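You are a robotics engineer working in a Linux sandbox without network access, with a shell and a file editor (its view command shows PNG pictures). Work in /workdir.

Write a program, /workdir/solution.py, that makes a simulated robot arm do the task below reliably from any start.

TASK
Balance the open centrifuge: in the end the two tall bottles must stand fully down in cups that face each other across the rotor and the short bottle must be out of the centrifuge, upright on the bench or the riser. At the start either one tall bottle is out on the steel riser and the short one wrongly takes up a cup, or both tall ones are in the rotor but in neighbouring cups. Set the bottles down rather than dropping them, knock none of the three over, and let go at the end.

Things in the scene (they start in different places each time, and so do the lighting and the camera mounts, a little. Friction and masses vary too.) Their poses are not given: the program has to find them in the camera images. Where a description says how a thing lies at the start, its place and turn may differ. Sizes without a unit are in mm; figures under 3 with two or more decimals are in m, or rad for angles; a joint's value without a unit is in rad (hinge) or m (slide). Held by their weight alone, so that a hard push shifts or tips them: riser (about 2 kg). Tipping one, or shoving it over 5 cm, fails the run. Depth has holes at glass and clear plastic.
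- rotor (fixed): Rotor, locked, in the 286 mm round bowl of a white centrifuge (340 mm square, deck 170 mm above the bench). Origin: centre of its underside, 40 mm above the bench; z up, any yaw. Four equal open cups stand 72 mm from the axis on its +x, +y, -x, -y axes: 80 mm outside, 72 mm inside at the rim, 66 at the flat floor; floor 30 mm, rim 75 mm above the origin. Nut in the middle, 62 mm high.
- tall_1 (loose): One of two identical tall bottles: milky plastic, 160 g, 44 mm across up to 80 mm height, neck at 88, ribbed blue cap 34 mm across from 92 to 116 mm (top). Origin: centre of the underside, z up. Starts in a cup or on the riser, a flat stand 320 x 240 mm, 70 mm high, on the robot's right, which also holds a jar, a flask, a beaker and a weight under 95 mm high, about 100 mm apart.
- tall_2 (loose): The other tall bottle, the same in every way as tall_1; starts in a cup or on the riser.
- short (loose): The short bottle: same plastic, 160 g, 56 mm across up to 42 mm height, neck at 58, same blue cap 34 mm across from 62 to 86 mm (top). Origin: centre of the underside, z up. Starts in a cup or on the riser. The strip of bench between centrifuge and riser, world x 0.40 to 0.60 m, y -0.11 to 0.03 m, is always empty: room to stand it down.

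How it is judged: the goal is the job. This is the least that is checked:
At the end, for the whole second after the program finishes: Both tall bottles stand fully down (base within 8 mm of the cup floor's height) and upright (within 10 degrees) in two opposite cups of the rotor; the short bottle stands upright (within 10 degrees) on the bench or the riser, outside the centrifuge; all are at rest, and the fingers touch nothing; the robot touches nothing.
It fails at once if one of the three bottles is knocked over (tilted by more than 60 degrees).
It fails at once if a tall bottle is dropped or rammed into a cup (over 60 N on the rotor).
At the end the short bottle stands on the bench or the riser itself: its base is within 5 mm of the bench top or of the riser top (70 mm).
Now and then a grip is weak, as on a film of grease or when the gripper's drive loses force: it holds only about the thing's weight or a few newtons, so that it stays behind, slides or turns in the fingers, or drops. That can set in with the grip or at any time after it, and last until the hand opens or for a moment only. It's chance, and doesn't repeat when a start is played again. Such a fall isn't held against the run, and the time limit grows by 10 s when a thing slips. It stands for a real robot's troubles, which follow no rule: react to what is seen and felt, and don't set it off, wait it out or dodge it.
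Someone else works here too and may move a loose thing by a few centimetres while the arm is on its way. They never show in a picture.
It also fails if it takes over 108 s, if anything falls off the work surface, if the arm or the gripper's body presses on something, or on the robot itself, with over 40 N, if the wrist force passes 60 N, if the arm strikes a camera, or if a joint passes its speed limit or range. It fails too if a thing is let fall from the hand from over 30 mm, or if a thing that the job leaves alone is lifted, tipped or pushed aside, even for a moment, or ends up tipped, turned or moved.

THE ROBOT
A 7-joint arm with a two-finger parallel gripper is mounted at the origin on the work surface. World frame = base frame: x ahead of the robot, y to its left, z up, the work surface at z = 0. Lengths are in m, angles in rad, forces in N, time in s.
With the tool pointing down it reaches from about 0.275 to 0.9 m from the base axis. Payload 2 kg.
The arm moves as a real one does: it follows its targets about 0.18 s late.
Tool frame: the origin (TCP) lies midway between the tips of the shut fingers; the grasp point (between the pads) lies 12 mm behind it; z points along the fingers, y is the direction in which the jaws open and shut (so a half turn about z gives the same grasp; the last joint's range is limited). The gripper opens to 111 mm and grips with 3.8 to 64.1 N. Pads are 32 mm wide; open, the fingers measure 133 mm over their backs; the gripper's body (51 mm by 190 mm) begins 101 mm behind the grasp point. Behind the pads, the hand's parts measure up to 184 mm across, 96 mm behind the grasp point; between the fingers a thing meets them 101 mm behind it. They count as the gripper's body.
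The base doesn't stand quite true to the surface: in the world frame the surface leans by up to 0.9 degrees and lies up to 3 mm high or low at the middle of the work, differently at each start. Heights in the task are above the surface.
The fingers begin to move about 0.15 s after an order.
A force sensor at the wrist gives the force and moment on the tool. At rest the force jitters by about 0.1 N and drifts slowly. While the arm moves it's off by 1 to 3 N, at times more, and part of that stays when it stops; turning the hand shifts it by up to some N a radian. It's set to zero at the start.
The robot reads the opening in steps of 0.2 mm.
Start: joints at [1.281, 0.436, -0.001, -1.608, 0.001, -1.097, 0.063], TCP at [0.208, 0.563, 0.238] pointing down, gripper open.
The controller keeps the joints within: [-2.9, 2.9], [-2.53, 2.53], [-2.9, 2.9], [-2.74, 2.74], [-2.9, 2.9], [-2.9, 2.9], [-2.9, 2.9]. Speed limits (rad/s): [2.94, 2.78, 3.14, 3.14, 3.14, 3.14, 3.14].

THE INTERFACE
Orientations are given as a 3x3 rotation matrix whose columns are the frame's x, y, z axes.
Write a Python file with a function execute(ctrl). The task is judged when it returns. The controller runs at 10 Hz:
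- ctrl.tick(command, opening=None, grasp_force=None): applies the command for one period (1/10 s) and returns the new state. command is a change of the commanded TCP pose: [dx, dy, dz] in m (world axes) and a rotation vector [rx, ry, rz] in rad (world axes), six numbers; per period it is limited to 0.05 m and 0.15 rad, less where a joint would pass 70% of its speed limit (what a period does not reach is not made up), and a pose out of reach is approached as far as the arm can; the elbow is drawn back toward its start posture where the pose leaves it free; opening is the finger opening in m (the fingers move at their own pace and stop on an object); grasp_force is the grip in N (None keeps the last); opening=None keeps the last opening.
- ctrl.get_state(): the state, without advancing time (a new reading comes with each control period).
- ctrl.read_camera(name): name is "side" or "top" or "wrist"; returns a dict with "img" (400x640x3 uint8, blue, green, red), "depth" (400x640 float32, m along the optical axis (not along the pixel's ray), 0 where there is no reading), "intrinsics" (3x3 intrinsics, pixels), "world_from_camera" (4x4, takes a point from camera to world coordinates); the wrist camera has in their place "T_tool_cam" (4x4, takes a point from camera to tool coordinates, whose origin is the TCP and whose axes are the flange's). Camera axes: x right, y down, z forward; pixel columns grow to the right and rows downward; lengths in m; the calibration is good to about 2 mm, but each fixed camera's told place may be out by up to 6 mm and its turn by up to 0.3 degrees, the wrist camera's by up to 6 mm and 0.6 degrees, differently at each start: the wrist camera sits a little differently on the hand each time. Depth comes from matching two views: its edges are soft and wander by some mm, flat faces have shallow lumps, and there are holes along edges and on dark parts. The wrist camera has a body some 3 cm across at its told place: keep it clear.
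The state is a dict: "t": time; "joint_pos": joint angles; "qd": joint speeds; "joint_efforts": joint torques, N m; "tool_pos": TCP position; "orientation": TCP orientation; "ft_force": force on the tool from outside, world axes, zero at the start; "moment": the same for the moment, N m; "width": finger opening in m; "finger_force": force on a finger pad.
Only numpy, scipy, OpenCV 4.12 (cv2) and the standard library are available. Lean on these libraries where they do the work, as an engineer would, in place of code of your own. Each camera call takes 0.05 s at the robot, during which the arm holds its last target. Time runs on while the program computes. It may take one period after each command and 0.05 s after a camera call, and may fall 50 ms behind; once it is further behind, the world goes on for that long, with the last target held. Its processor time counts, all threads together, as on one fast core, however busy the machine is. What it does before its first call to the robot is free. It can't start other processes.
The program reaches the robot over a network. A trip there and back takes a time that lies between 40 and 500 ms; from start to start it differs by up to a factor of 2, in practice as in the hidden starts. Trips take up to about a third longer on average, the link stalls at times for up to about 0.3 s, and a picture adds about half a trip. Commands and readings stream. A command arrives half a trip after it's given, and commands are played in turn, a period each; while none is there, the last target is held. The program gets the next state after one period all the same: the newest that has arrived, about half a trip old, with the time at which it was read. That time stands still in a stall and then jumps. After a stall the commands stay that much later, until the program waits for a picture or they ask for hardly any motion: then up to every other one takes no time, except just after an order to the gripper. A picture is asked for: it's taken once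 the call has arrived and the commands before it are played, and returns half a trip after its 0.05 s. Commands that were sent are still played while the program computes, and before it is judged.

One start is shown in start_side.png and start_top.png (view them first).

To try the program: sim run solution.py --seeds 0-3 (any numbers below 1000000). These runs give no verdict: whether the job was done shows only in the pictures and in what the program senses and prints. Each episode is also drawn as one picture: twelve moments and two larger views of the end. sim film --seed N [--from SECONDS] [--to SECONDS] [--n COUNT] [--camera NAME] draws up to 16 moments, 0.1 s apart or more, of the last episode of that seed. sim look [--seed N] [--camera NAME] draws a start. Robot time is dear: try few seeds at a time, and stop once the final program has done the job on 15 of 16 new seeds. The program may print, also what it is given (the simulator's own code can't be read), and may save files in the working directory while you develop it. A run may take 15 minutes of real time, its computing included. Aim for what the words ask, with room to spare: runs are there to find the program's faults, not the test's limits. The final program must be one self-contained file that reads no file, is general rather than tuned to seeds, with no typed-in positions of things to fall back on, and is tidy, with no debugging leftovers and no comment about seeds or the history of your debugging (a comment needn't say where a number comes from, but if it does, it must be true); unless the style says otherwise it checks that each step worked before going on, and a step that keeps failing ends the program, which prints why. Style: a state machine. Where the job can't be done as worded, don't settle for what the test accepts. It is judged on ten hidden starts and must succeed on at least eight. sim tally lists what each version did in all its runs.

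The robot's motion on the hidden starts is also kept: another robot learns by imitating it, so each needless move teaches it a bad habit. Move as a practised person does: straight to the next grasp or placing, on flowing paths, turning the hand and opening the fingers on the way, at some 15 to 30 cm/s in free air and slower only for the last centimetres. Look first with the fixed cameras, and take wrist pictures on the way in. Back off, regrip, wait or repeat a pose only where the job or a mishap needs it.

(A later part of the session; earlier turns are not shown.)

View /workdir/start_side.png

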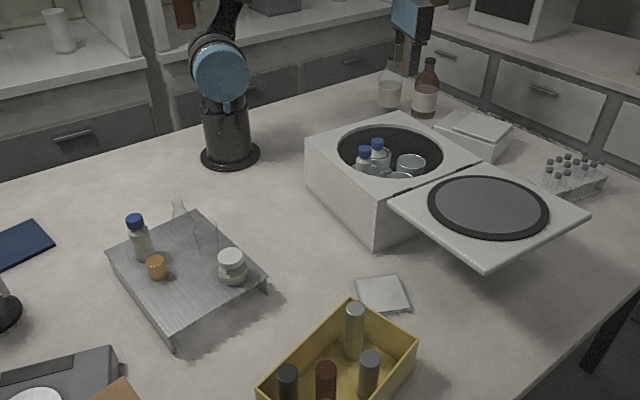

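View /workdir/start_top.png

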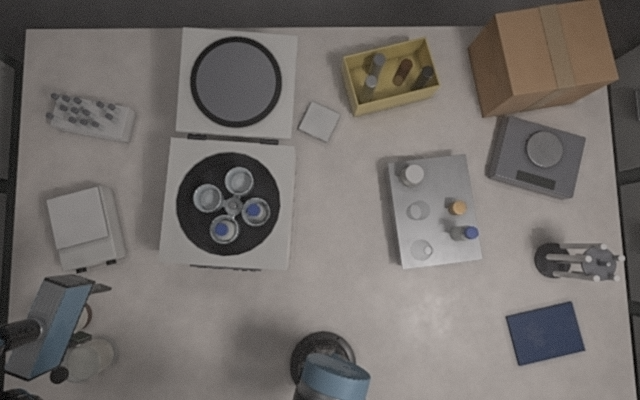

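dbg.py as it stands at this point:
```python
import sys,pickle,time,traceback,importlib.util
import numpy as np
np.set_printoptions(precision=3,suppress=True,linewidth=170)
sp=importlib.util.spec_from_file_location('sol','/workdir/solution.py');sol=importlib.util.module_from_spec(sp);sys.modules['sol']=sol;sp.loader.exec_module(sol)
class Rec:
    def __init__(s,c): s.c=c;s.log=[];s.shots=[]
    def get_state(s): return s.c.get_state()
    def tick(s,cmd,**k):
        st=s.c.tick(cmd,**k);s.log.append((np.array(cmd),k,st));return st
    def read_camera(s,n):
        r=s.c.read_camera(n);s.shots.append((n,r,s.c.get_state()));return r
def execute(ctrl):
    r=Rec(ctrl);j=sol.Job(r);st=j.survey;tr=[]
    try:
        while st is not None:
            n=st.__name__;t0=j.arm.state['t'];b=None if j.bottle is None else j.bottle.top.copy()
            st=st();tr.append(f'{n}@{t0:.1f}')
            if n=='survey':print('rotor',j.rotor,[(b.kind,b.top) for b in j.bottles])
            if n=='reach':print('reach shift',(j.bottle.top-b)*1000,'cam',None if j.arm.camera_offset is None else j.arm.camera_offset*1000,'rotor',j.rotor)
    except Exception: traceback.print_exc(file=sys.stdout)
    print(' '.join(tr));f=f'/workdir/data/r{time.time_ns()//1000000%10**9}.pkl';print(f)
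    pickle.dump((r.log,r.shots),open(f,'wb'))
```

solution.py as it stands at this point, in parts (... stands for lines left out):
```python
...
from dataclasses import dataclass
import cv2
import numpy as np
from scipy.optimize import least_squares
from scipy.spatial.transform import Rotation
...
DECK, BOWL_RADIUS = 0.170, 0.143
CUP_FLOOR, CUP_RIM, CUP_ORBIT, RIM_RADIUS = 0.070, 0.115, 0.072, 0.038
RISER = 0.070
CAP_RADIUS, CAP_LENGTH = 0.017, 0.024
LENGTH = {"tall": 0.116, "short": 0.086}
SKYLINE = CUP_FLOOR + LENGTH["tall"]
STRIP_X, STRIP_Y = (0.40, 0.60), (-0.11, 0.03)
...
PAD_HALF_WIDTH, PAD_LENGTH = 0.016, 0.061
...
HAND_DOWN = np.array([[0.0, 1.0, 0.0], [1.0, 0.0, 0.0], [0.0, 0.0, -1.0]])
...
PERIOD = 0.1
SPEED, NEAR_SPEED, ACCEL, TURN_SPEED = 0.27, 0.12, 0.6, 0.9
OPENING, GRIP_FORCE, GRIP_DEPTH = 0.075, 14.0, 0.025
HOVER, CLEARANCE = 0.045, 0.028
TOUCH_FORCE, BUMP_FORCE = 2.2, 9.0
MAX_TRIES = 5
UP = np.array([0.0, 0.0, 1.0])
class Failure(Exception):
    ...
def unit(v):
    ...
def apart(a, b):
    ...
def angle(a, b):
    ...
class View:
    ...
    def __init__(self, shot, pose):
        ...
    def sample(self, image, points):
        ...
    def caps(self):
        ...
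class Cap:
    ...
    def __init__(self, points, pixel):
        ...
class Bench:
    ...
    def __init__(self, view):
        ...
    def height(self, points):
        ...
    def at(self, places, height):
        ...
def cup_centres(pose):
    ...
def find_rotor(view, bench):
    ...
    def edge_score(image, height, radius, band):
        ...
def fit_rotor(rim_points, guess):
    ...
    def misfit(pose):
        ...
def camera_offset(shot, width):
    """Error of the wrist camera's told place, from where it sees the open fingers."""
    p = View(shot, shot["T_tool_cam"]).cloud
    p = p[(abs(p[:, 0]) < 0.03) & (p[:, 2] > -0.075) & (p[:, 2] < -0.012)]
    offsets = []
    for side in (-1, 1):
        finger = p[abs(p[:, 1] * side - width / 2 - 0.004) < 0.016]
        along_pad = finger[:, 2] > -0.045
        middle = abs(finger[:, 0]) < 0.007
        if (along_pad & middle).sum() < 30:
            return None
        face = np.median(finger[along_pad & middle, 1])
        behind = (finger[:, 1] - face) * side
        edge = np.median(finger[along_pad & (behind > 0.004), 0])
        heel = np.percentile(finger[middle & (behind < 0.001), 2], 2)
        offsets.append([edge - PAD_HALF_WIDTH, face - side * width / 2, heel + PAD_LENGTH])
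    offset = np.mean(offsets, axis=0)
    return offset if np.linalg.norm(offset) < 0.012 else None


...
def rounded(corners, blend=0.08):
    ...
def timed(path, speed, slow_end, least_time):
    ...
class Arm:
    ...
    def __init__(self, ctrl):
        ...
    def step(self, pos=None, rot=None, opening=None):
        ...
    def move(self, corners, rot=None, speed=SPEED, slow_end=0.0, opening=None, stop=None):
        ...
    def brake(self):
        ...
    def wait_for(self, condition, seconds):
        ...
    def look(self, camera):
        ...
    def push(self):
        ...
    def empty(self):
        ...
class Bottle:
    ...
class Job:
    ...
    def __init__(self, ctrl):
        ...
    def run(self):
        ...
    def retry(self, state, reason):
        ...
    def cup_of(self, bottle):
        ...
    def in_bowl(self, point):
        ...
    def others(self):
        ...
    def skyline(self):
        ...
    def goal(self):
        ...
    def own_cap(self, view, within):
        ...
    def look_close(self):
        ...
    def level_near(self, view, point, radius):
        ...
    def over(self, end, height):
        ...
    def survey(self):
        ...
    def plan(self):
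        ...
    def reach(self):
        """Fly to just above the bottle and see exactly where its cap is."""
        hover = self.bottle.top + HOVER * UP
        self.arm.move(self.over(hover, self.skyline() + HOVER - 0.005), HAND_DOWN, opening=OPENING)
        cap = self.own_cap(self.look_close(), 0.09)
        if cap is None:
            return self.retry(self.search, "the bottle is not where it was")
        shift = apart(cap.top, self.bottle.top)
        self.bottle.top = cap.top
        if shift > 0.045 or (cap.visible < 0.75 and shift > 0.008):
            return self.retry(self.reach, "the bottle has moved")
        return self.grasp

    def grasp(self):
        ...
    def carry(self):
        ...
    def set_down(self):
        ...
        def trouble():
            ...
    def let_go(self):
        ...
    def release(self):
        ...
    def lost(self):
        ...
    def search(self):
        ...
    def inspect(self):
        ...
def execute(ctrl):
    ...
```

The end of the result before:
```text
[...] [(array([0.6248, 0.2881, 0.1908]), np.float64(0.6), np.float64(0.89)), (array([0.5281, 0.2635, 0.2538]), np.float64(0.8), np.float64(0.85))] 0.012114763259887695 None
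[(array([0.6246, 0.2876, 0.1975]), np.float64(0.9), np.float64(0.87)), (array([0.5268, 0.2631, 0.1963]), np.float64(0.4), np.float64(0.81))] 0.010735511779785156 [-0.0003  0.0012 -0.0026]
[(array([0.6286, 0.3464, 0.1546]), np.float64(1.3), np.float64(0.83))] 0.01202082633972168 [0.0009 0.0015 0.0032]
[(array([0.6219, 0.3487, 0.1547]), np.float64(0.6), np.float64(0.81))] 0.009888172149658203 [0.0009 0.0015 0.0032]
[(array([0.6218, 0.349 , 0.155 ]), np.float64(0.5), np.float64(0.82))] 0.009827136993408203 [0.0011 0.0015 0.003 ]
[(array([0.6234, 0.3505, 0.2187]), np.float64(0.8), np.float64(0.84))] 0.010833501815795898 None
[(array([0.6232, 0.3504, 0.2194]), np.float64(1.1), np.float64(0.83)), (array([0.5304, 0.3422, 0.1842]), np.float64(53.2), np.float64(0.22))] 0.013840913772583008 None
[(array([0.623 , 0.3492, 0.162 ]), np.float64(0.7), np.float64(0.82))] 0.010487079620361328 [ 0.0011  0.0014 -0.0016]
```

```bash
cd /workdir; python3 - <<'E'
s=open('solution.py').read()
s=s.replace("""    offset = np.mean(offsets, axis=0)
""","""    # Stray points can only make a pad look longer, so the shorter one gives the z error.
    offset = np.r_[np.mean(offsets, axis=0)[:2], max(o[2] for o in offsets)]
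""").replace("cap.visible < 0.75","cap.visible < 0.7")
open('solution.py','w').write(s)
E
sim run dbg.py --seeds 0-3
```

```text
seed 0: ran (12.42 s, 0.07 s of it while the program computed)
  peaks (forces smoothed over 0.04 s; joint_speed as a share of its limit): {'wrist_N': 9.81, 'joint_speed': 0.23}
  printed:
    rotor [0.622 0.236 1.32 ] [('tall', array([0.644, 0.301, 0.193])), ('short', array([ 0.563, -0.355,  0.157])), ('tall', array([0.553, 0.252, 0.19 ]))]
    reach shift [-2.864  6.125  2.956] cam [-3.708  3.037 -1.443] rotor [0.619 0.238 1.341]
    DBG place 6.7 inhand [-0.422 -0.424 23.452] tilt 1.2 goal [601.427 167.622  76.921] h 70.9 end [601.849 168.046 169.47 ] rotor [0.618 0.238 1.338]
    DBG touch 9.0 True dz -0.8 f 3.4
    DBG insp wrist tall [ 0.388 -0.233 -0.083] 0.5757511632454188 0.8051842131214454
    11.0 s: the centrifuge is balanced
    survey@0.0 plan@0.3 reach@0.3 grasp@3.2 carry@4.8 set_down@6.0 release@9.0 plan@9.6 inspect@9.6
    /workdir/data/r219119116.pkl
seed 1: ran (23.57 s, 0.05 s of it while the program computed)
  peaks (forces smoothed over 0.04 s; joint_speed as a share of its limit): {'wrist_N': 13.57, 'joint_speed': 0.24}
  printed:
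    rotor [0.475 0.197 1.08 ] [('tall', array([ 0.659, -0.181,  0.174])), ('tall', array([0.54 , 0.163, 0.177])), ('short', array([0.505, 0.263, 0.148]))]
    reach shift [ 4.232 -6.875  9.182] cam [-3.066 -2.855 -1.039] rotor [0.48  0.19  1.125]
    DBG place 8.3 inhand [-0.669  1.088 19.859] tilt 0.2 goal [509.585 -40.      0.809] h 1.4 end [510.254 -41.088  66.949] rotor [0.48  0.19  1.125]
    DBG touch 9.5 True dz 0.5 f 2.4
    reach shift [ 4.618 -7.787 11.237] cam [-3.066 -2.855 -1.039] rotor [0.48  0.19  1.125]
    DBG place 17.8 inhand [-0.399  0.467 24.149] tilt 1.2 goal [413.9   221.404  72.321] h 71.0 end [414.299 220.937 164.172] rotor [0.479 0.19  1.121]
    DBG touch 19.8 True dz 0.1 f 5.6
    DBG insp wrist tall [ 1.289 -0.453  0.845] 0.993977406618965 0.8163704500017839
    DBG insp side short [ 15.725 -11.367  -9.215] 0.0 0.252347337155072
    22.1 s: the centrifuge is balanced
    survey@0.0 plan@0.3 reach@0.3 grasp@3.2 carry@4.9 set_down@7.6 release@9.5 plan@10.0 reach@10.0 grasp@12.5 carry@14.1 set_down@17.0 release@19.8 plan@20.2 inspect@20.2
    /workdir/data/r219125971.pkl
seed 2: ran (12.34 s, 0.06 s of it while the program computed)
  peaks (forces smoothed over 0.04 s; joint_speed as a share of its limit): {'wrist_N': 11.56, 'joint_speed': 0.25}
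  printed:
    rotor [0.499 0.197 0.24 ] [('tall', array([0.514, 0.12 , 0.188])), ('short', array([ 0.462, -0.383,  0.153])), ('tall', array([0.43 , 0.169, 0.189]))]
    reach shift [-4.237  8.334 -0.798] cam [-4.733  2.074  0.597] rotor [0.494 0.195 0.257]
    DBG place 6.9 inhand [-0.194 -0.278 24.274] tilt 1.1 goal [476.107 264.988  74.322] h 70.6 end [476.301 265.266 166.048] rotor [0.494 0.195 0.258]
    DBG touch 9.0 True dz -1.0 f 2.8
    DBG insp wrist tall [ 0.115 -0.125 -0.404] 0.5262729706998903 0.8093631902259288
    10.9 s: the centrifuge is balanced
    survey@0.0 plan@0.3 reach@0.3 grasp@3.3 carry@5.0 set_down@6.2 release@9.0 plan@9.5 inspect@9.5
    /workdir/data/r219119187.pkl
seed 3: ran (12.45 s, 0.11 s of it while the program computed)
  peaks (forces smoothed over 0.04 s; joint_speed as a share of its limit): {'wrist_N': 10.52, 'joint_speed': 0.24}
  printed:
    rotor [0.565 0.32  1.05 ] [('tall', array([0.624, 0.28 , 0.187])), ('short', array([ 0.578, -0.191,  0.157])), ('tall', array([0.525, 0.257, 0.186]))]
    reach shift [0.837 6.081 1.821] cam [-0.317  1.257 -1.774] rotor [0.563 0.324 1.03 ]
    DBG place 7.0 inhand [-0.431  0.901 24.039] tilt 0.9 goal [500.825 361.644  71.613] h 70.4 end [501.256 360.743 163.574] rotor [0.563 0.325 1.031]
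    DBG touch 8.9 True dz -0.2 f 4.9
    DBG insp wrist tall [ 0.014 -0.788  0.346] 0.7536141302774628 0.8387548519537128
    11.0 s: the centrifuge is balanced
    survey@0.0 plan@0.3 reach@0.3 grasp@3.2 carry@5.0 set_down@6.2 release@8.9 plan@9.6 inspect@9.6
    /workdir/data/r219118842.pkl
seed 0 drawn, picture: /workdir/pics/film_12_0.png
seed 1 drawn, picture: /workdir/pics/film_12_1.png
seed 2 drawn, picture: /workdir/pics/film_12_2.png
seed 3 drawn, picture: /workdir/pics/film_12_3.png
4 run
```

View /workdir/pics/film_12_1.png

```bash
cd /workdir; cat > pl.py <<'E'
import pickle,sys,numpy as np
np.set_printoptions(precision=1,suppress=True,linewidth=170)
log,shots=pickle.load(open(sys.argv[1],'rb'));a,b=float(sys.argv[2]),float(sys.argv[3])
for c,k,s in log:
    if a<=s['t']<=b: print('%.2f'%s['t'],c[:3]*1e4,k.get('opening'),s['tool_pos']*1000,s['ft_force'],'%.1f %.1f'%(s['width']*1000,s['finger_force']))
E
python3 pl.py data/r219125971.pkl 4 11; sim run dbg.py --seeds 4-11
```

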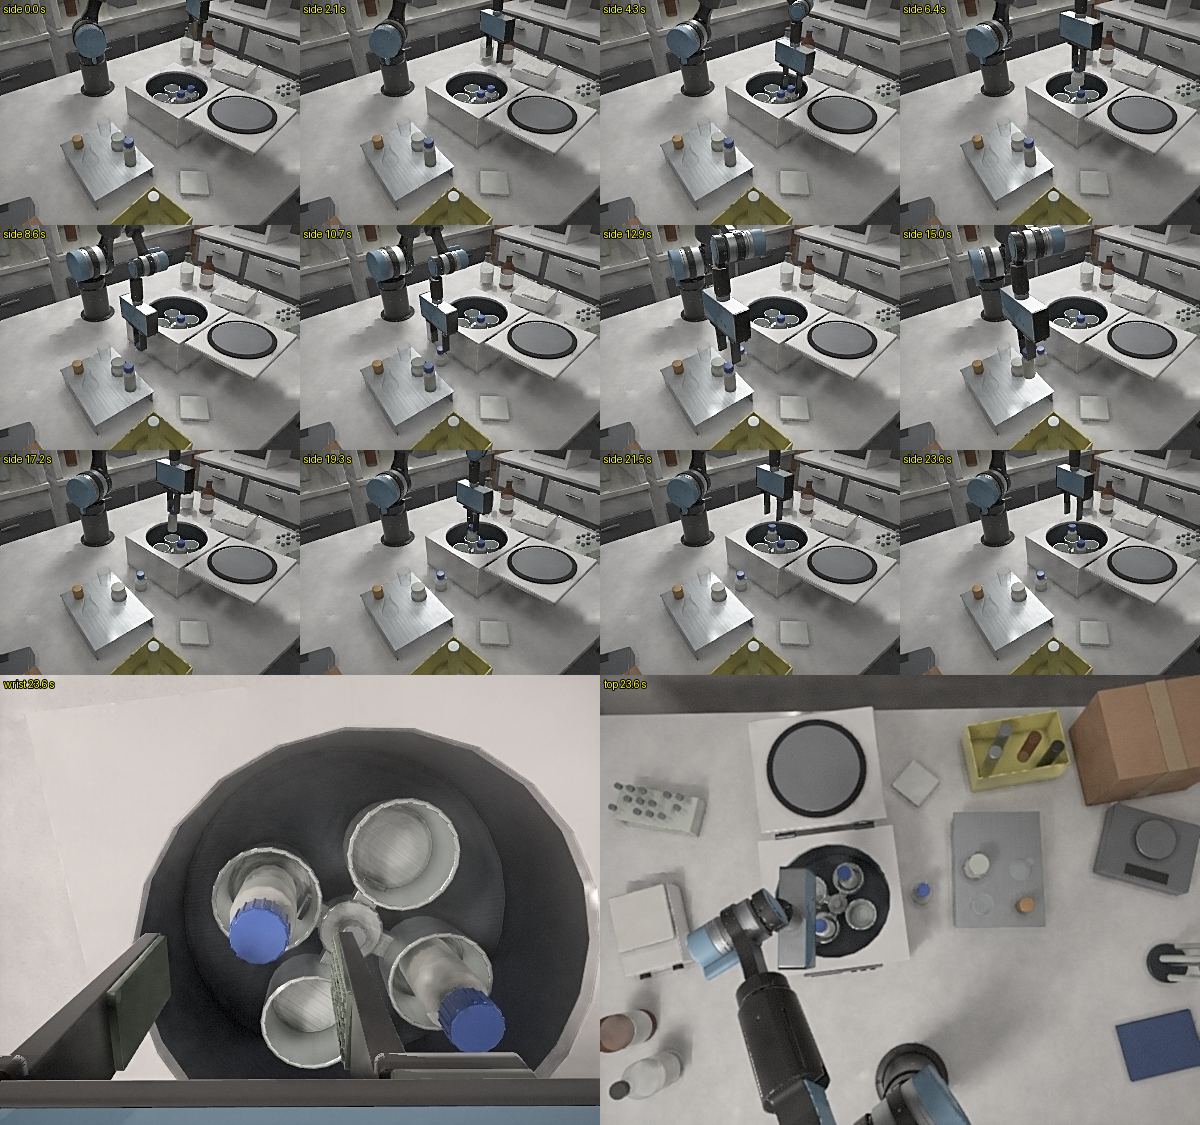

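```text
4.01 [  0.1  -0.2 -36.7] None [509.1 257.1 166.3] [ 0.3  1.4 -0.8] 75.0 0.0
4.12 [  0.   -0.  -18.5] None [509.4 256.3 154.9] [1.5 0.7 0.3] 75.0 0.0
4.22 [0. 0. 0.] None [509.3 256.  146.1] [ 0.8  0.4 -0.5] 75.0 0.0
4.32 [0. 0. 0.] 0.0 [509.4 255.9 140.2] [ 1.2  0.9 -0.4] 75.0 0.0
4.42 [0. 0. 0.] None [509.7 256.1 136.6] [ 0.9  0.7 -0.1] 75.0 0.0
4.52 [0. 0. 0.] None [509.8 256.2 134.4] [ 1.1  0.8 -0.2] 75.0 0.0
4.62 [0. 0. 0.] None [509.8 256.2 133.5] [ 0.8  0.8 -0.1] 75.0 0.0
4.72 [0. 0. 0.] None [509.9 256.3 133.2] [ 0.7  0.9 -0.1] 61.3 0.0
4.82 [0. 0. 0.] None [509.7 256.3 133.1] [-3.8  1.6  3.2] 34.2 1.4
4.92 [0. 0. 0.] None [509.9 256.4 133. ] [-0.1  1.   3.3] 33.8 13.9
5.02 [ 0.   0.  29.6] None [509.9 256.4 133. ] [-0.4  0.9  4.2] 33.8 13.9
5.12 [ 0.   0.  85.6] None [510.  256.4 133. ] [-0.4  1.   5. ] 33.8 13.9
5.22 [  0.    0.  143.8] None [509.9 256.3 132.9] [0.7 1.3 1.7] 33.8 13.9
5.32 [  0.    0.  201.4] None [509.8 256.1 132.7] [1.  1.4 1.4] 33.8 13.9
5.42 [  0.   -2.3 254.1] None [508.5 255.3 133.8] [ 0.9  0.6 -2.2] 33.8 13.9
5.51 [  0.  -42.3 252.2] None [508.  255.  139.5] [ 0.8  0.9 -2.9] 33.6 14.0
5.61 [  0.  -97.3 199.5] None [508.6 255.4 152.4] [ 0.7  1.6 -3.3] 33.6 14.0
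5.72 [   0.  -157.4  146.5] None [509.4 255.9 172.5] [-0.   1.  -3.9] 33.6 14.0
5.81 [   0.  -208.5   86.9] None [509.6 255.6 193.1] [ 0.2  0.9 -2.9] 33.6 14.0
5.92 [   0.  -255.7   31.5] None [510.  252.8 218.9] [-0.1  2.3 -2.4] 33.6 14.0
6.02 [   0.  -264.4   -0.4] None [510.  246.  240.1] [ 0.8  2.8 -1.6] 33.6 14.0
6.12 [   0.  -264.4   -1.2] None [510.1 232.8 256.6] [ 0.9  2.8 -1.2] 33.6 14.0
6.21 [   0.  -264.4   -1.2] None [510.9 214.8 267.1] [ 0.5  2.1 -0.5] 33.6 14.0
6.31 [   0.  -264.4   -1.2] None [511.6 191.6 273.6] [ 1.1  1.2 -2. ] 33.6 14.0
6.42 [   0.  -264.4   -1.2] None [511.3 163.8 276. ] [ 1.1  1.9 -1.1] 33.6 14.0
6.52 [   0.  -263.7  -14.7] None [510.7 137.4 276.6] [ 0.5  0.5 -1.9] 33.6 14.0
6.62 [   0.  -232.5  -67.8] None [510.8 111.  276.7] [ 0.6  1.7 -2.8] 33.6 14.0
6.72 [   0.  -178.4 -124.8] None [510.8  84.6 276.6] [-0.4 -1.  -1.2] 33.6 14.0
6.82 [   0.  -120.3 -180.9] None [510.8  58.2 276.4] [ 0.6  1.5 -4. ] 33.6 14.0
6.92 [   0.   -63.7 -233.4] None [511.   32.2 274.9] [-0.7  1.6 -2.1] 33.6 14.0
7.01 [   0.   -11.9 -263.2] None [511.2  10.1 271. ] [-0.1  0.3 -1.6] 33.6 14.0
7.11 [   0.     0.  -264.4] None [511.4 -10.  261.5] [ 0.2  1.9 -0.6] 33.6 14.0
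7.22 [   0.     0.  -254.2] None [511.4 -25.8 244.5] [ 1.   0.6 -2.1] 33.6 14.0
7.32 [   0.     0.  -201.4] None [511.4 -35.  223.7] [ 0.2 -0.7 -1.4] 33.6 14.0
7.42 [   0.     0.  -143.8] None [511.2 -39.7 199.4] [ 0.6  0.1 -1.9] 33.6 14.0
7.51 [  0.    0.  -85.6] None [511.2 -40.6 175.7] [ 0.6 -0.4 -1.2] 33.6 14.0
7.62 [  0.    0.  -29.6] None [511.  -40.7 148.5] [-0.   0.6 -3.2] 33.6 14.0
7.72 [0. 0. 0.] None [510.5 -40.8 126.8] [ 1.   0.8 -2. ] 33.6 14.0
7.82 [0. 0. 0.] None [510.  -40.9 110.1] [-0.3  1.2 -1.2] 33.6 14.0
7.91 [0. 0. 0.] None [509.8 -40.8  99.7] [ 0.4  0.6 -2.3] 33.6 14.0
8.46 [  1.6  -2.6 -30.1] None [510.1 -39.4  89.5] [ 0.6  1.  -1.9] 33.6 14.0
8.56 [  3.2  -5.2 -77. ] None [510.  -39.5  89.2] [ 0.6  0.9 -1.8] 33.6 14.0
8.65 [  1.2  -2.  -47.1] None [509.9 -39.5  89. ] [ 0.6  1.1 -1.8] 33.6 14.0
8.76 [  0.5  -0.9 -39.9] None [510.1 -39.5  88.5] [ 0.8  1.1 -1.5] 33.6 14.0
8.86 [  0.1  -0.1 -23.1] None [510.6 -39.7  85.9] [ 0.6  0.5 -0.9] 33.6 14.0
8.96 [0. 0. 0.] None [510.5 -40.1  80.5] [ 0.3  1.2 -2.2] 33.6 14.0
9.06 [0. 0. 0.] None [510.  -40.6  74.8] [ 1.5  0.7 -2.4] 33.6 14.0
9.16 [0. 0. 0.] None [509.9 -40.8  70.7] [ 0.8  0.7 -1.6] 33.6 14.0
9.25 [0. 0. 0.] None [510.1 -40.8  68.4] [ 1.2  1.2 -1.9] 33.6 14.0
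9.36 [ 0.  0. -0.] None [510.3 -40.6  67.6] [ 0.6  1.1 -2. ] 33.6 14.0
9.46 [ 0.  0. -6.] None [510.4 -40.6  67.4] [0.5 1.5 0.7] 33.6 14.0
9.56 [0. 0. 0.] 0.075 [510.6 -40.5  67.3] [0.5 2.  4.1] 33.6 14.0
9.66 [0. 0. 0.] None [510.7 -40.5  67.3] [0.  2.3 7.5] 33.6 14.0
9.76 [0. 0. 0.] None [510.8 -40.5  67.2] [-0.1  2.8 10.3] 33.6 14.0
9.86 [0. 0. 0.] None [510.9 -40.5  67.2] [-0.2  3.  12.2] 33.6 14.1
9.96 [0. 0. 0.] None [511.  -40.6  66.7] [ 0.5  0.9 -0.2] 47.4 0.0
10.05 [ 0.   0.  28.7] 0.075 [510.5 -40.7  66.5] [0.8 1.1 0.2] 68.9 0.0
10.15 [ 0.  0. 83.] None [510.5 -40.7  66.4] [0.8 0.9 0.1] 74.2 0.0
10.26 [  0.    0.  139.2] None [510.4 -40.7  66.3] [1.  1.  0.1] 75.0 0.0
10.36 [  0.    0.  195.1] None [510.5 -40.7  66.5] [ 1.2  0.8 -0. ] 75.0 0.0
10.46 [  0.    0.  247.7] None [509.3 -40.7  68.6] [ 1.   1.  -0.2] 75.0 0.0
10.56 [  6.6  -6.2 259.7] None [508.9 -40.6  75.3] [ 0.6  0.2 -1.6] 75.0 0.0
10.64 [ 41.1 -38.8 232.1] None [509.6 -40.4  85.2] [ 0.9  0.4 -1.2] 75.0 0.0
10.76 [ 81.1 -76.4 179.7] None [510.2 -40.5 105.4] [ 0.2  1.7 -1.6] 75.0 0.0
10.85 [ 122.8 -115.7  125.7] None [510.7 -40.5 125.6] [-0.3  2.3  0.6] 75.0 0.0
10.95 [ 162.3 -152.9   67.8] None [512.1 -41.  150.2] [1.1 1.8 1.5] 75.0 0.0
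seed 4: ran (26.57 s)
  peaks (forces smoothed over 0.04 s; joint_speed as a share of its limit): {'wrist_N': 47.63, 'joint_speed': 0.3}
  printed:
    rotor [0.556 0.389 0.99 ] [('tall', array([ 0.637, -0.228,  0.182])), ('short', array([0.616, 0.343, 0.151])), ('tall', array([0.519, 0.327, 0.181]))]
    reach shift [3.944 5.346 7.   ] cam [1.011 1.452 3.204] rotor [0.56  0.389 1.008]
    DBG place 9.0 inhand [-0.28  16.776 28.303] tilt 30.3 goal [550.    -40.      3.183] h -0.6 end [550.343 -40.182  56.283] rotor [0.56  0.389 1.008]
    DBG touch 11.6 True dz -0.2 f 7.1
    reach shift [  8.302 -26.001   7.511] cam [1.011 1.452 3.204] rotor [0.56  0.389 1.008]
    DBG place 21.0 inhand [-0.57   0.769 18.701] tilt 0.8 goal [598.157 450.218  71.696] h 70.8 end [598.727 449.449 168.995] rotor [0.56  0.389 1.006]
    DBG touch 22.8 True dz -0.1 f 2.5
    DBG insp wrist tall [ 1.728 -0.564  0.708] 1.0588058538796052 0.8245665543008435
    DBG insp side short [ 4.045 -3.209 -4.734] 0.0 0.39505200170692056
    25.1 s: the centrifuge is balanced
    survey@0.0 plan@0.3 reach@0.3 grasp@3.4 carry@5.0 set_down@8.1 release@11.6 plan@12.1 reach@12.1 grasp@14.7 carry@16.4 set_down@20.2 release@22.8 plan@23.3 inspect@23.3
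    /workdir/data/r219160545.pkl
seed 5: ran (24.97 s)
  peaks (forces smoothed over 0.04 s; joint_speed as a share of its limit): {'wrist_N': 23.37, 'joint_speed': 0.23}
  printed:
    rotor [0.484 0.356 0.21 ] [('short', array([0.503, 0.283, 0.156])), ('tall', array([ 0.435, -0.181,  0.179])), ('tall', array([0.421, 0.331, 0.188]))]
    reach shift [1.907 3.304 3.192] cam [3.935 2.732 1.38 ] rotor [0.488 0.355 0.237]
    DBG place 8.6 inhand [ 0.274  0.01  23.898] tilt 0.4 goal [505.19  -40.     -1.715] h -0.5 end [504.915 -40.01   60.387] rotor [0.488 0.355 0.237]
    DBG touch 10.1 True dz 0.3 f 5.5
    reach shift [3.473 0.295 4.109] cam [3.935 2.732 1.38 ] rotor [0.488 0.355 0.237]
    DBG place 18.9 inhand [-0.184 -0.958 23.813] tilt 0.5 goal [557.505 371.992  73.852] h 71.0 end [557.689 372.95  166.039] rotor [0.487 0.355 0.235]
    DBG touch 20.9 True dz 0.3 f 3.3
    DBG insp wrist tall [ 0.203 -0.566  0.915] 1.5794119044532648 0.8150649723339073
    DBG insp side short [ 7.163 -7.781  3.508] 0.0 0.4509050378751094
    23.5 s: the centrifuge is balanced
    survey@0.0 plan@0.4 reach@0.4 grasp@3.3 carry@5.0 set_down@7.8 release@10.1 plan@10.7 reach@10.7 grasp@13.2 carry@14.9 set_down@18.1 release@20.9 plan@21.5 inspect@21.5
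    /workdir/data/r219155903.pkl
seed 6: ran (23.64 s, 0.05 s of it while the program computed)
  peaks (forces smoothed over 0.04 s; joint_speed as a share of its limit): {'wrist_N': 22.65, 'joint_speed': 0.23}
  printed:
    rotor [0.457 0.269 0.84 ] [('tall', array([ 0.54 , -0.205,  0.197])), ('short', array([0.509, 0.324, 0.165])), ('tall', array([0.406, 0.317, 0.194]))]
    reach shift [ 2.11   6.916 -4.481] cam [-0.956  3.159 -4.821] rotor [0.462 0.274 0.819]
    DBG place 8.3 inhand [-0.471  0.414 23.844] tilt 0.8 goal [510.957 -40.      3.368] h -2.0 end [511.428 -40.414  65.524] rotor [0.462 0.274 0.819]
    DBG touch 9.7 True dz -0.1 f 4.0
    reach shift [ 3.721 -1.915 -8.107] cam [-0.956  3.159 -4.821] rotor [0.462 0.274 0.819]
    DBG place 17.9 inhand [-0.527  0.894 23.894] tilt 1.1 goal [513.743 224.363  74.655] h 70.9 end [514.269 223.469 166.761] rotor [0.461 0.273 0.821]
    DBG touch 19.8 True dz -0.5 f 6.4
    DBG insp wrist tall [-0.402 -0.876  0.311] 0.6652461398490759 0.8107251070421707
    DBG insp side short [ 8.378 -0.453 -6.23 ] 0.0 0.4958819469031362
    22.2 s: the centrifuge is balanced
    survey@0.0 plan@0.2 reach@0.2 grasp@3.0 carry@4.7 set_down@7.7 release@9.7 plan@10.2 reach@10.2 grasp@12.6 carry@14.3 set_down@17.1 release@19.8 plan@20.4 inspect@20.4
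    /workdir/data/r219157074.pkl
seed 7: ran (33.26 s, 0.06 s of it while the program computed)
  peaks (forces smoothed over 0.04 s; joint_speed as a share of its limit): {'wrist_N': 43.34, 'joint_speed': 0.24}
  printed:
    rotor [0.568 0.341 0.39 ] [('tall', array([0.539, 0.404, 0.192])), ('short', array([0.497, 0.314, 0.164])), ('tall', array([ 0.412, -0.414,  0.183]))]
    reach shift [ 4.908  6.591 -0.658] cam [-0.998 -0.527 -0.834] rotor [0.57  0.345 0.389]
    DBG place 8.6 inhand [-0.049  0.695 24.077] tilt 0.4 goal [501.567 -40.      2.018] h -0.9 end [501.616 -40.695  63.941] rotor [0.57  0.345 0.389]
    DBG touch 9.9 True dz 0.6 f 5.7
    reach shift [ 3.159 -2.605  0.371] cam [-0.998 -0.527 -0.834] rotor [0.57  0.345 0.389]
    DBG place 20.5 inhand [ 0.104  0.617 24.527] tilt 0.5 goal [597.312 277.848  76.548] h 70.4 end [597.209 277.231 168.021] rotor [0.57  0.344 0.391]
    DBG touch 21.9 False dz 5.5 f 27.6
    21.9 s: the bottle has not touched down
    DBG place 23.3 inhand [-0.065  1.112 20.193] tilt 0.5 goal [597.815 278.04   78.293] h 71.2 end [597.88  276.929 174.1  ] rotor [0.57  0.345 0.392]
    DBG touch 25.8 False dz -8.2 f -1.0
    25.8 s: the bottle has not touched down
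    DBG place 26.6 inhand [ 0.178  0.335 29.243] tilt 0.5 goal [598.258 277.854  78.238] h 71.2 end [598.08  277.519 164.995] rotor [0.571 0.344 0.391]
    DBG touch 28.6 True dz -6.1 f 3.0
    DBG insp wrist tall [ 0.226 -0.119 -0.754] 1.144330241787234 0.8299822601480592
    DBG insp side short [ 5.862 -4.361 -2.129] 0.0 0.47191273461567124
    31.8 s: the centrifuge is balanced
    survey@0.0 plan@0.3 reach@0.3 grasp@3.1 carry@4.9 set_down@7.8 release@9.9 plan@10.5 reach@10.5 grasp@14.1 carry@15.9 set_down@19.7 set_down@21.9 set_down@25.8 release@28.6 plan@29.2 inspect@29.2
    /workdir/data/r219163666.pkl
seed 8: ran (24.67 s, 0.05 s of it while the program computed)
  peaks (forces smoothed over 0.04 s; joint_speed as a share of its limit): {'wrist_N': 19.58, 'joint_speed': 0.23}
  printed:
    rotor [0.511 0.218 0.84 ] [('tall', array([0.562, 0.168, 0.192])), ('short', array([0.56 , 0.268, 0.16 ])), ('tall', array([ 0.412, -0.256,  0.19 ]))]
    reach shift [-0.297  9.354 -3.989] cam [-2.284 -0.508 -0.901] rotor [0.513 0.222 0.833]
    DBG place 9.0 inhand [ 0.094  1.387 24.517] tilt 0.4 goal [550.    -40.     -0.152] h 0.5 end [549.906 -41.387  61.331] rotor [0.513 0.222 0.833]
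    DBG touch 10.1 True dz 0.7 f 11.4
    reach shift [-0.859  1.075 -2.541] cam [-2.284 -0.508 -0.901] rotor [0.513 0.222 0.833]
    DBG place 19.2 inhand [-0.547 -0.019 24.529] tilt 0.7 goal [458.338 270.465  70.071] h 70.1 end [458.885 270.484 161.542] rotor [0.512 0.222 0.837]
    DBG touch 20.7 True dz 0.9 f 12.9
    DBG insp wrist tall [ 0.496 -0.608  1.63 ] 1.3261617983393748 0.8226697219636894
    DBG insp side short [ 1.286 -6.905 -5.391] 0.0 0.3550946099780476
    23.2 s: the centrifuge is balanced
    survey@0.0 plan@0.3 reach@0.3 grasp@3.6 carry@5.4 set_down@8.2 release@10.1 plan@10.7 reach@10.7 grasp@13.4 carry@15.2 set_down@18.3 release@20.7 plan@21.3 inspect@21.3
    /workdir/data/r219175278.pkl
seed 9: ran (21.63 s)
  peaks (forces smoothed over 0.04 s; joint_speed as a share of its limit): {'wrist_N': 23.32, 'joint_speed': 0.23}
  printed:
    rotor [0.562 0.299 1.14 ] [('tall', array([ 0.554, -0.176,  0.186])), ('short', array([0.532, 0.232, 0.153])), ('tall', array([0.5  , 0.327, 0.183]))]
    reach shift [-6.096  0.935  1.809] cam [-0.408  3.726 -1.309] rotor [0.556 0.299 1.137]
    DBG place 8.0 inhand [ 0.396  0.473 24.724] tilt 1.0 goal [526.368 -40.     -0.257] h -0.7 end [525.971 -40.473  61.02 ] rotor [0.556 0.299 1.137]
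    DBG touch 9.0 True dz 0.4 f 12.9
    reach shift [-2.964 -4.272  0.902] cam [-0.408  3.726 -1.309] rotor [0.556 0.299 1.137]
    DBG place 16.7 inhand [ 0.029  0.295 24.819] tilt 1.4 goal [621.563 268.62   67.449] h 69.8 end [621.534 268.325 158.63 ] rotor [0.556 0.299 1.133]
    DBG touch 18.1 True dz 0.5 f 5.5
    DBG insp wrist tall [-0.514 -0.06   0.863] 0.5566391279451378 0.8125423698956342
    DBG insp side short [-0.332 -5.048 -4.306] 0.0 0.43641992588233
    20.2 s: the centrifuge is balanced
    survey@0.0 plan@0.2 reach@0.2 grasp@3.1 carry@4.7 set_down@7.3 release@9.0 plan@9.5 reach@9.5 grasp@11.7 carry@13.3 set_down@16.1 release@18.1 plan@18.6 inspect@18.6
    /workdir/data/r219174204.pkl
seed 10: ran (25.32 s)
  peaks (forces smoothed over 0.04 s; joint_speed as a share of its limit): {'wrist_N': 16.61, 'joint_speed': 0.21}
  printed:
    rotor [0.616 0.278 0.48 ] [('short', array([0.581, 0.34 , 0.158])), ('tall', array([0.553, 0.24 , 0.189])), ('tall', array([ 0.457, -0.225,  0.185]))]
    reach shift [0.798 4.173 0.901] cam [-3.787 -2.576  2.596] rotor [0.617 0.281 0.502]
    DBG place 8.8 inhand [-0.634  0.937 24.084] tilt 1.3 goal [550.    -40.      0.915] h 1.3 end [550.634 -40.937  62.831] rotor [0.617 0.281 0.502]
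    DBG touch 10.2 True dz 0.5 f 4.1
    reach shift [ 2.991 -1.222  2.208] cam [-3.787 -2.576  2.596] rotor [0.617 0.281 0.502]
    DBG place 19.2 inhand [-0.394 -0.477 24.107] tilt 1.6 goal [679.889 315.936  71.322] h 70.6 end [680.282 316.414 163.215] rotor [0.617 0.281 0.501]
    DBG touch 20.8 True dz 1.0 f 3.8
    DBG insp wrist tall [-0.354  0.119  1.549] 0.5249031462715006 0.799577372844086
    DBG insp top short [-2.855 -0.313  1.346] 0.0 0.5190293170587003
    23.9 s: the centrifuge is balanced
    survey@0.0 plan@0.3 reach@0.3 grasp@3.3 carry@5.0 set_down@8.0 release@10.2 plan@10.8 reach@10.8 grasp@13.4 carry@15.1 set_down@18.4 release@20.8 plan@21.4 inspect@21.4
    /workdir/data/r219180073.pkl
seed 11: ran (22.67 s, 0.12 s of it while the program computed)
  peaks (forces smoothed over 0.04 s; joint_speed as a share of its limit): {'wrist_N': 18.96, 'joint_speed': 0.24}
  printed:
    rotor [0.457 0.179 0.72 ] [('tall', array([ 0.516, -0.225,  0.186])), ('short', array([0.5  , 0.128, 0.156])), ('tall', array([0.403, 0.134, 0.182]))]
    reach shift [10.274  0.228 -2.002] cam [-5.502  2.953  2.476] rotor [0.466 0.181 0.704]
    DBG place 8.2 inhand [-0.36   0.831 24.598] tilt 0.6 goal [510.724 -40.     -1.33 ] h 0.7 end [511.084 -40.831  60.072] rotor [0.466 0.181 0.704]
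    DBG touch 9.4 True dz 0.2 f 3.9
    reach shift [ 8.426 -2.048 -0.4  ] cam [-5.502  2.953  2.476] rotor [0.466 0.181 0.704]
    DBG place 17.5 inhand [-0.334  1.392 24.467] tilt 0.6 goal [520.614 228.678  66.722] h 70.5 end [520.948 227.286 158.255] rotor [0.466 0.182 0.706]
    DBG touch 19.0 True dz 1.1 f 9.2
    DBG insp wrist tall [ 0.758 -0.902  1.357] 1.467406445725602 0.827574407210411
    DBG insp side short [ 1.397 -3.876 -2.463] 0.0 0.5293678999716678
    21.3 s: the centrifuge is balanced
    survey@0.0 plan@0.3 reach@0.3 grasp@3.5 carry@5.3 set_down@7.5 release@9.4 plan@9.9 reach@9.9 grasp@12.3 carry@14.0 set_down@16.8 release@19.0 plan@19.5 inspect@19.5
    /workdir/data/r219182624.pkl
seed 4 drawn, picture: /workdir/pics/film_20_4.png
seed 5 drawn, picture: /workdir/pics/film_20_5.png
seed 6 drawn, picture: /workdir/pics/film_20_6.png
seed 7 drawn, picture: /workdir/pics/film_20_7.png
seed 8 drawn, picture: /workdir/pics/film_20_8.png
seed 9 drawn, picture: /workdir/pics/film_20_9.png
seed 10 drawn, picture: /workdir/pics/film_20_10.png
seed 11 drawn, picture: /workdir/pics/film_20_11.png
8 run
```

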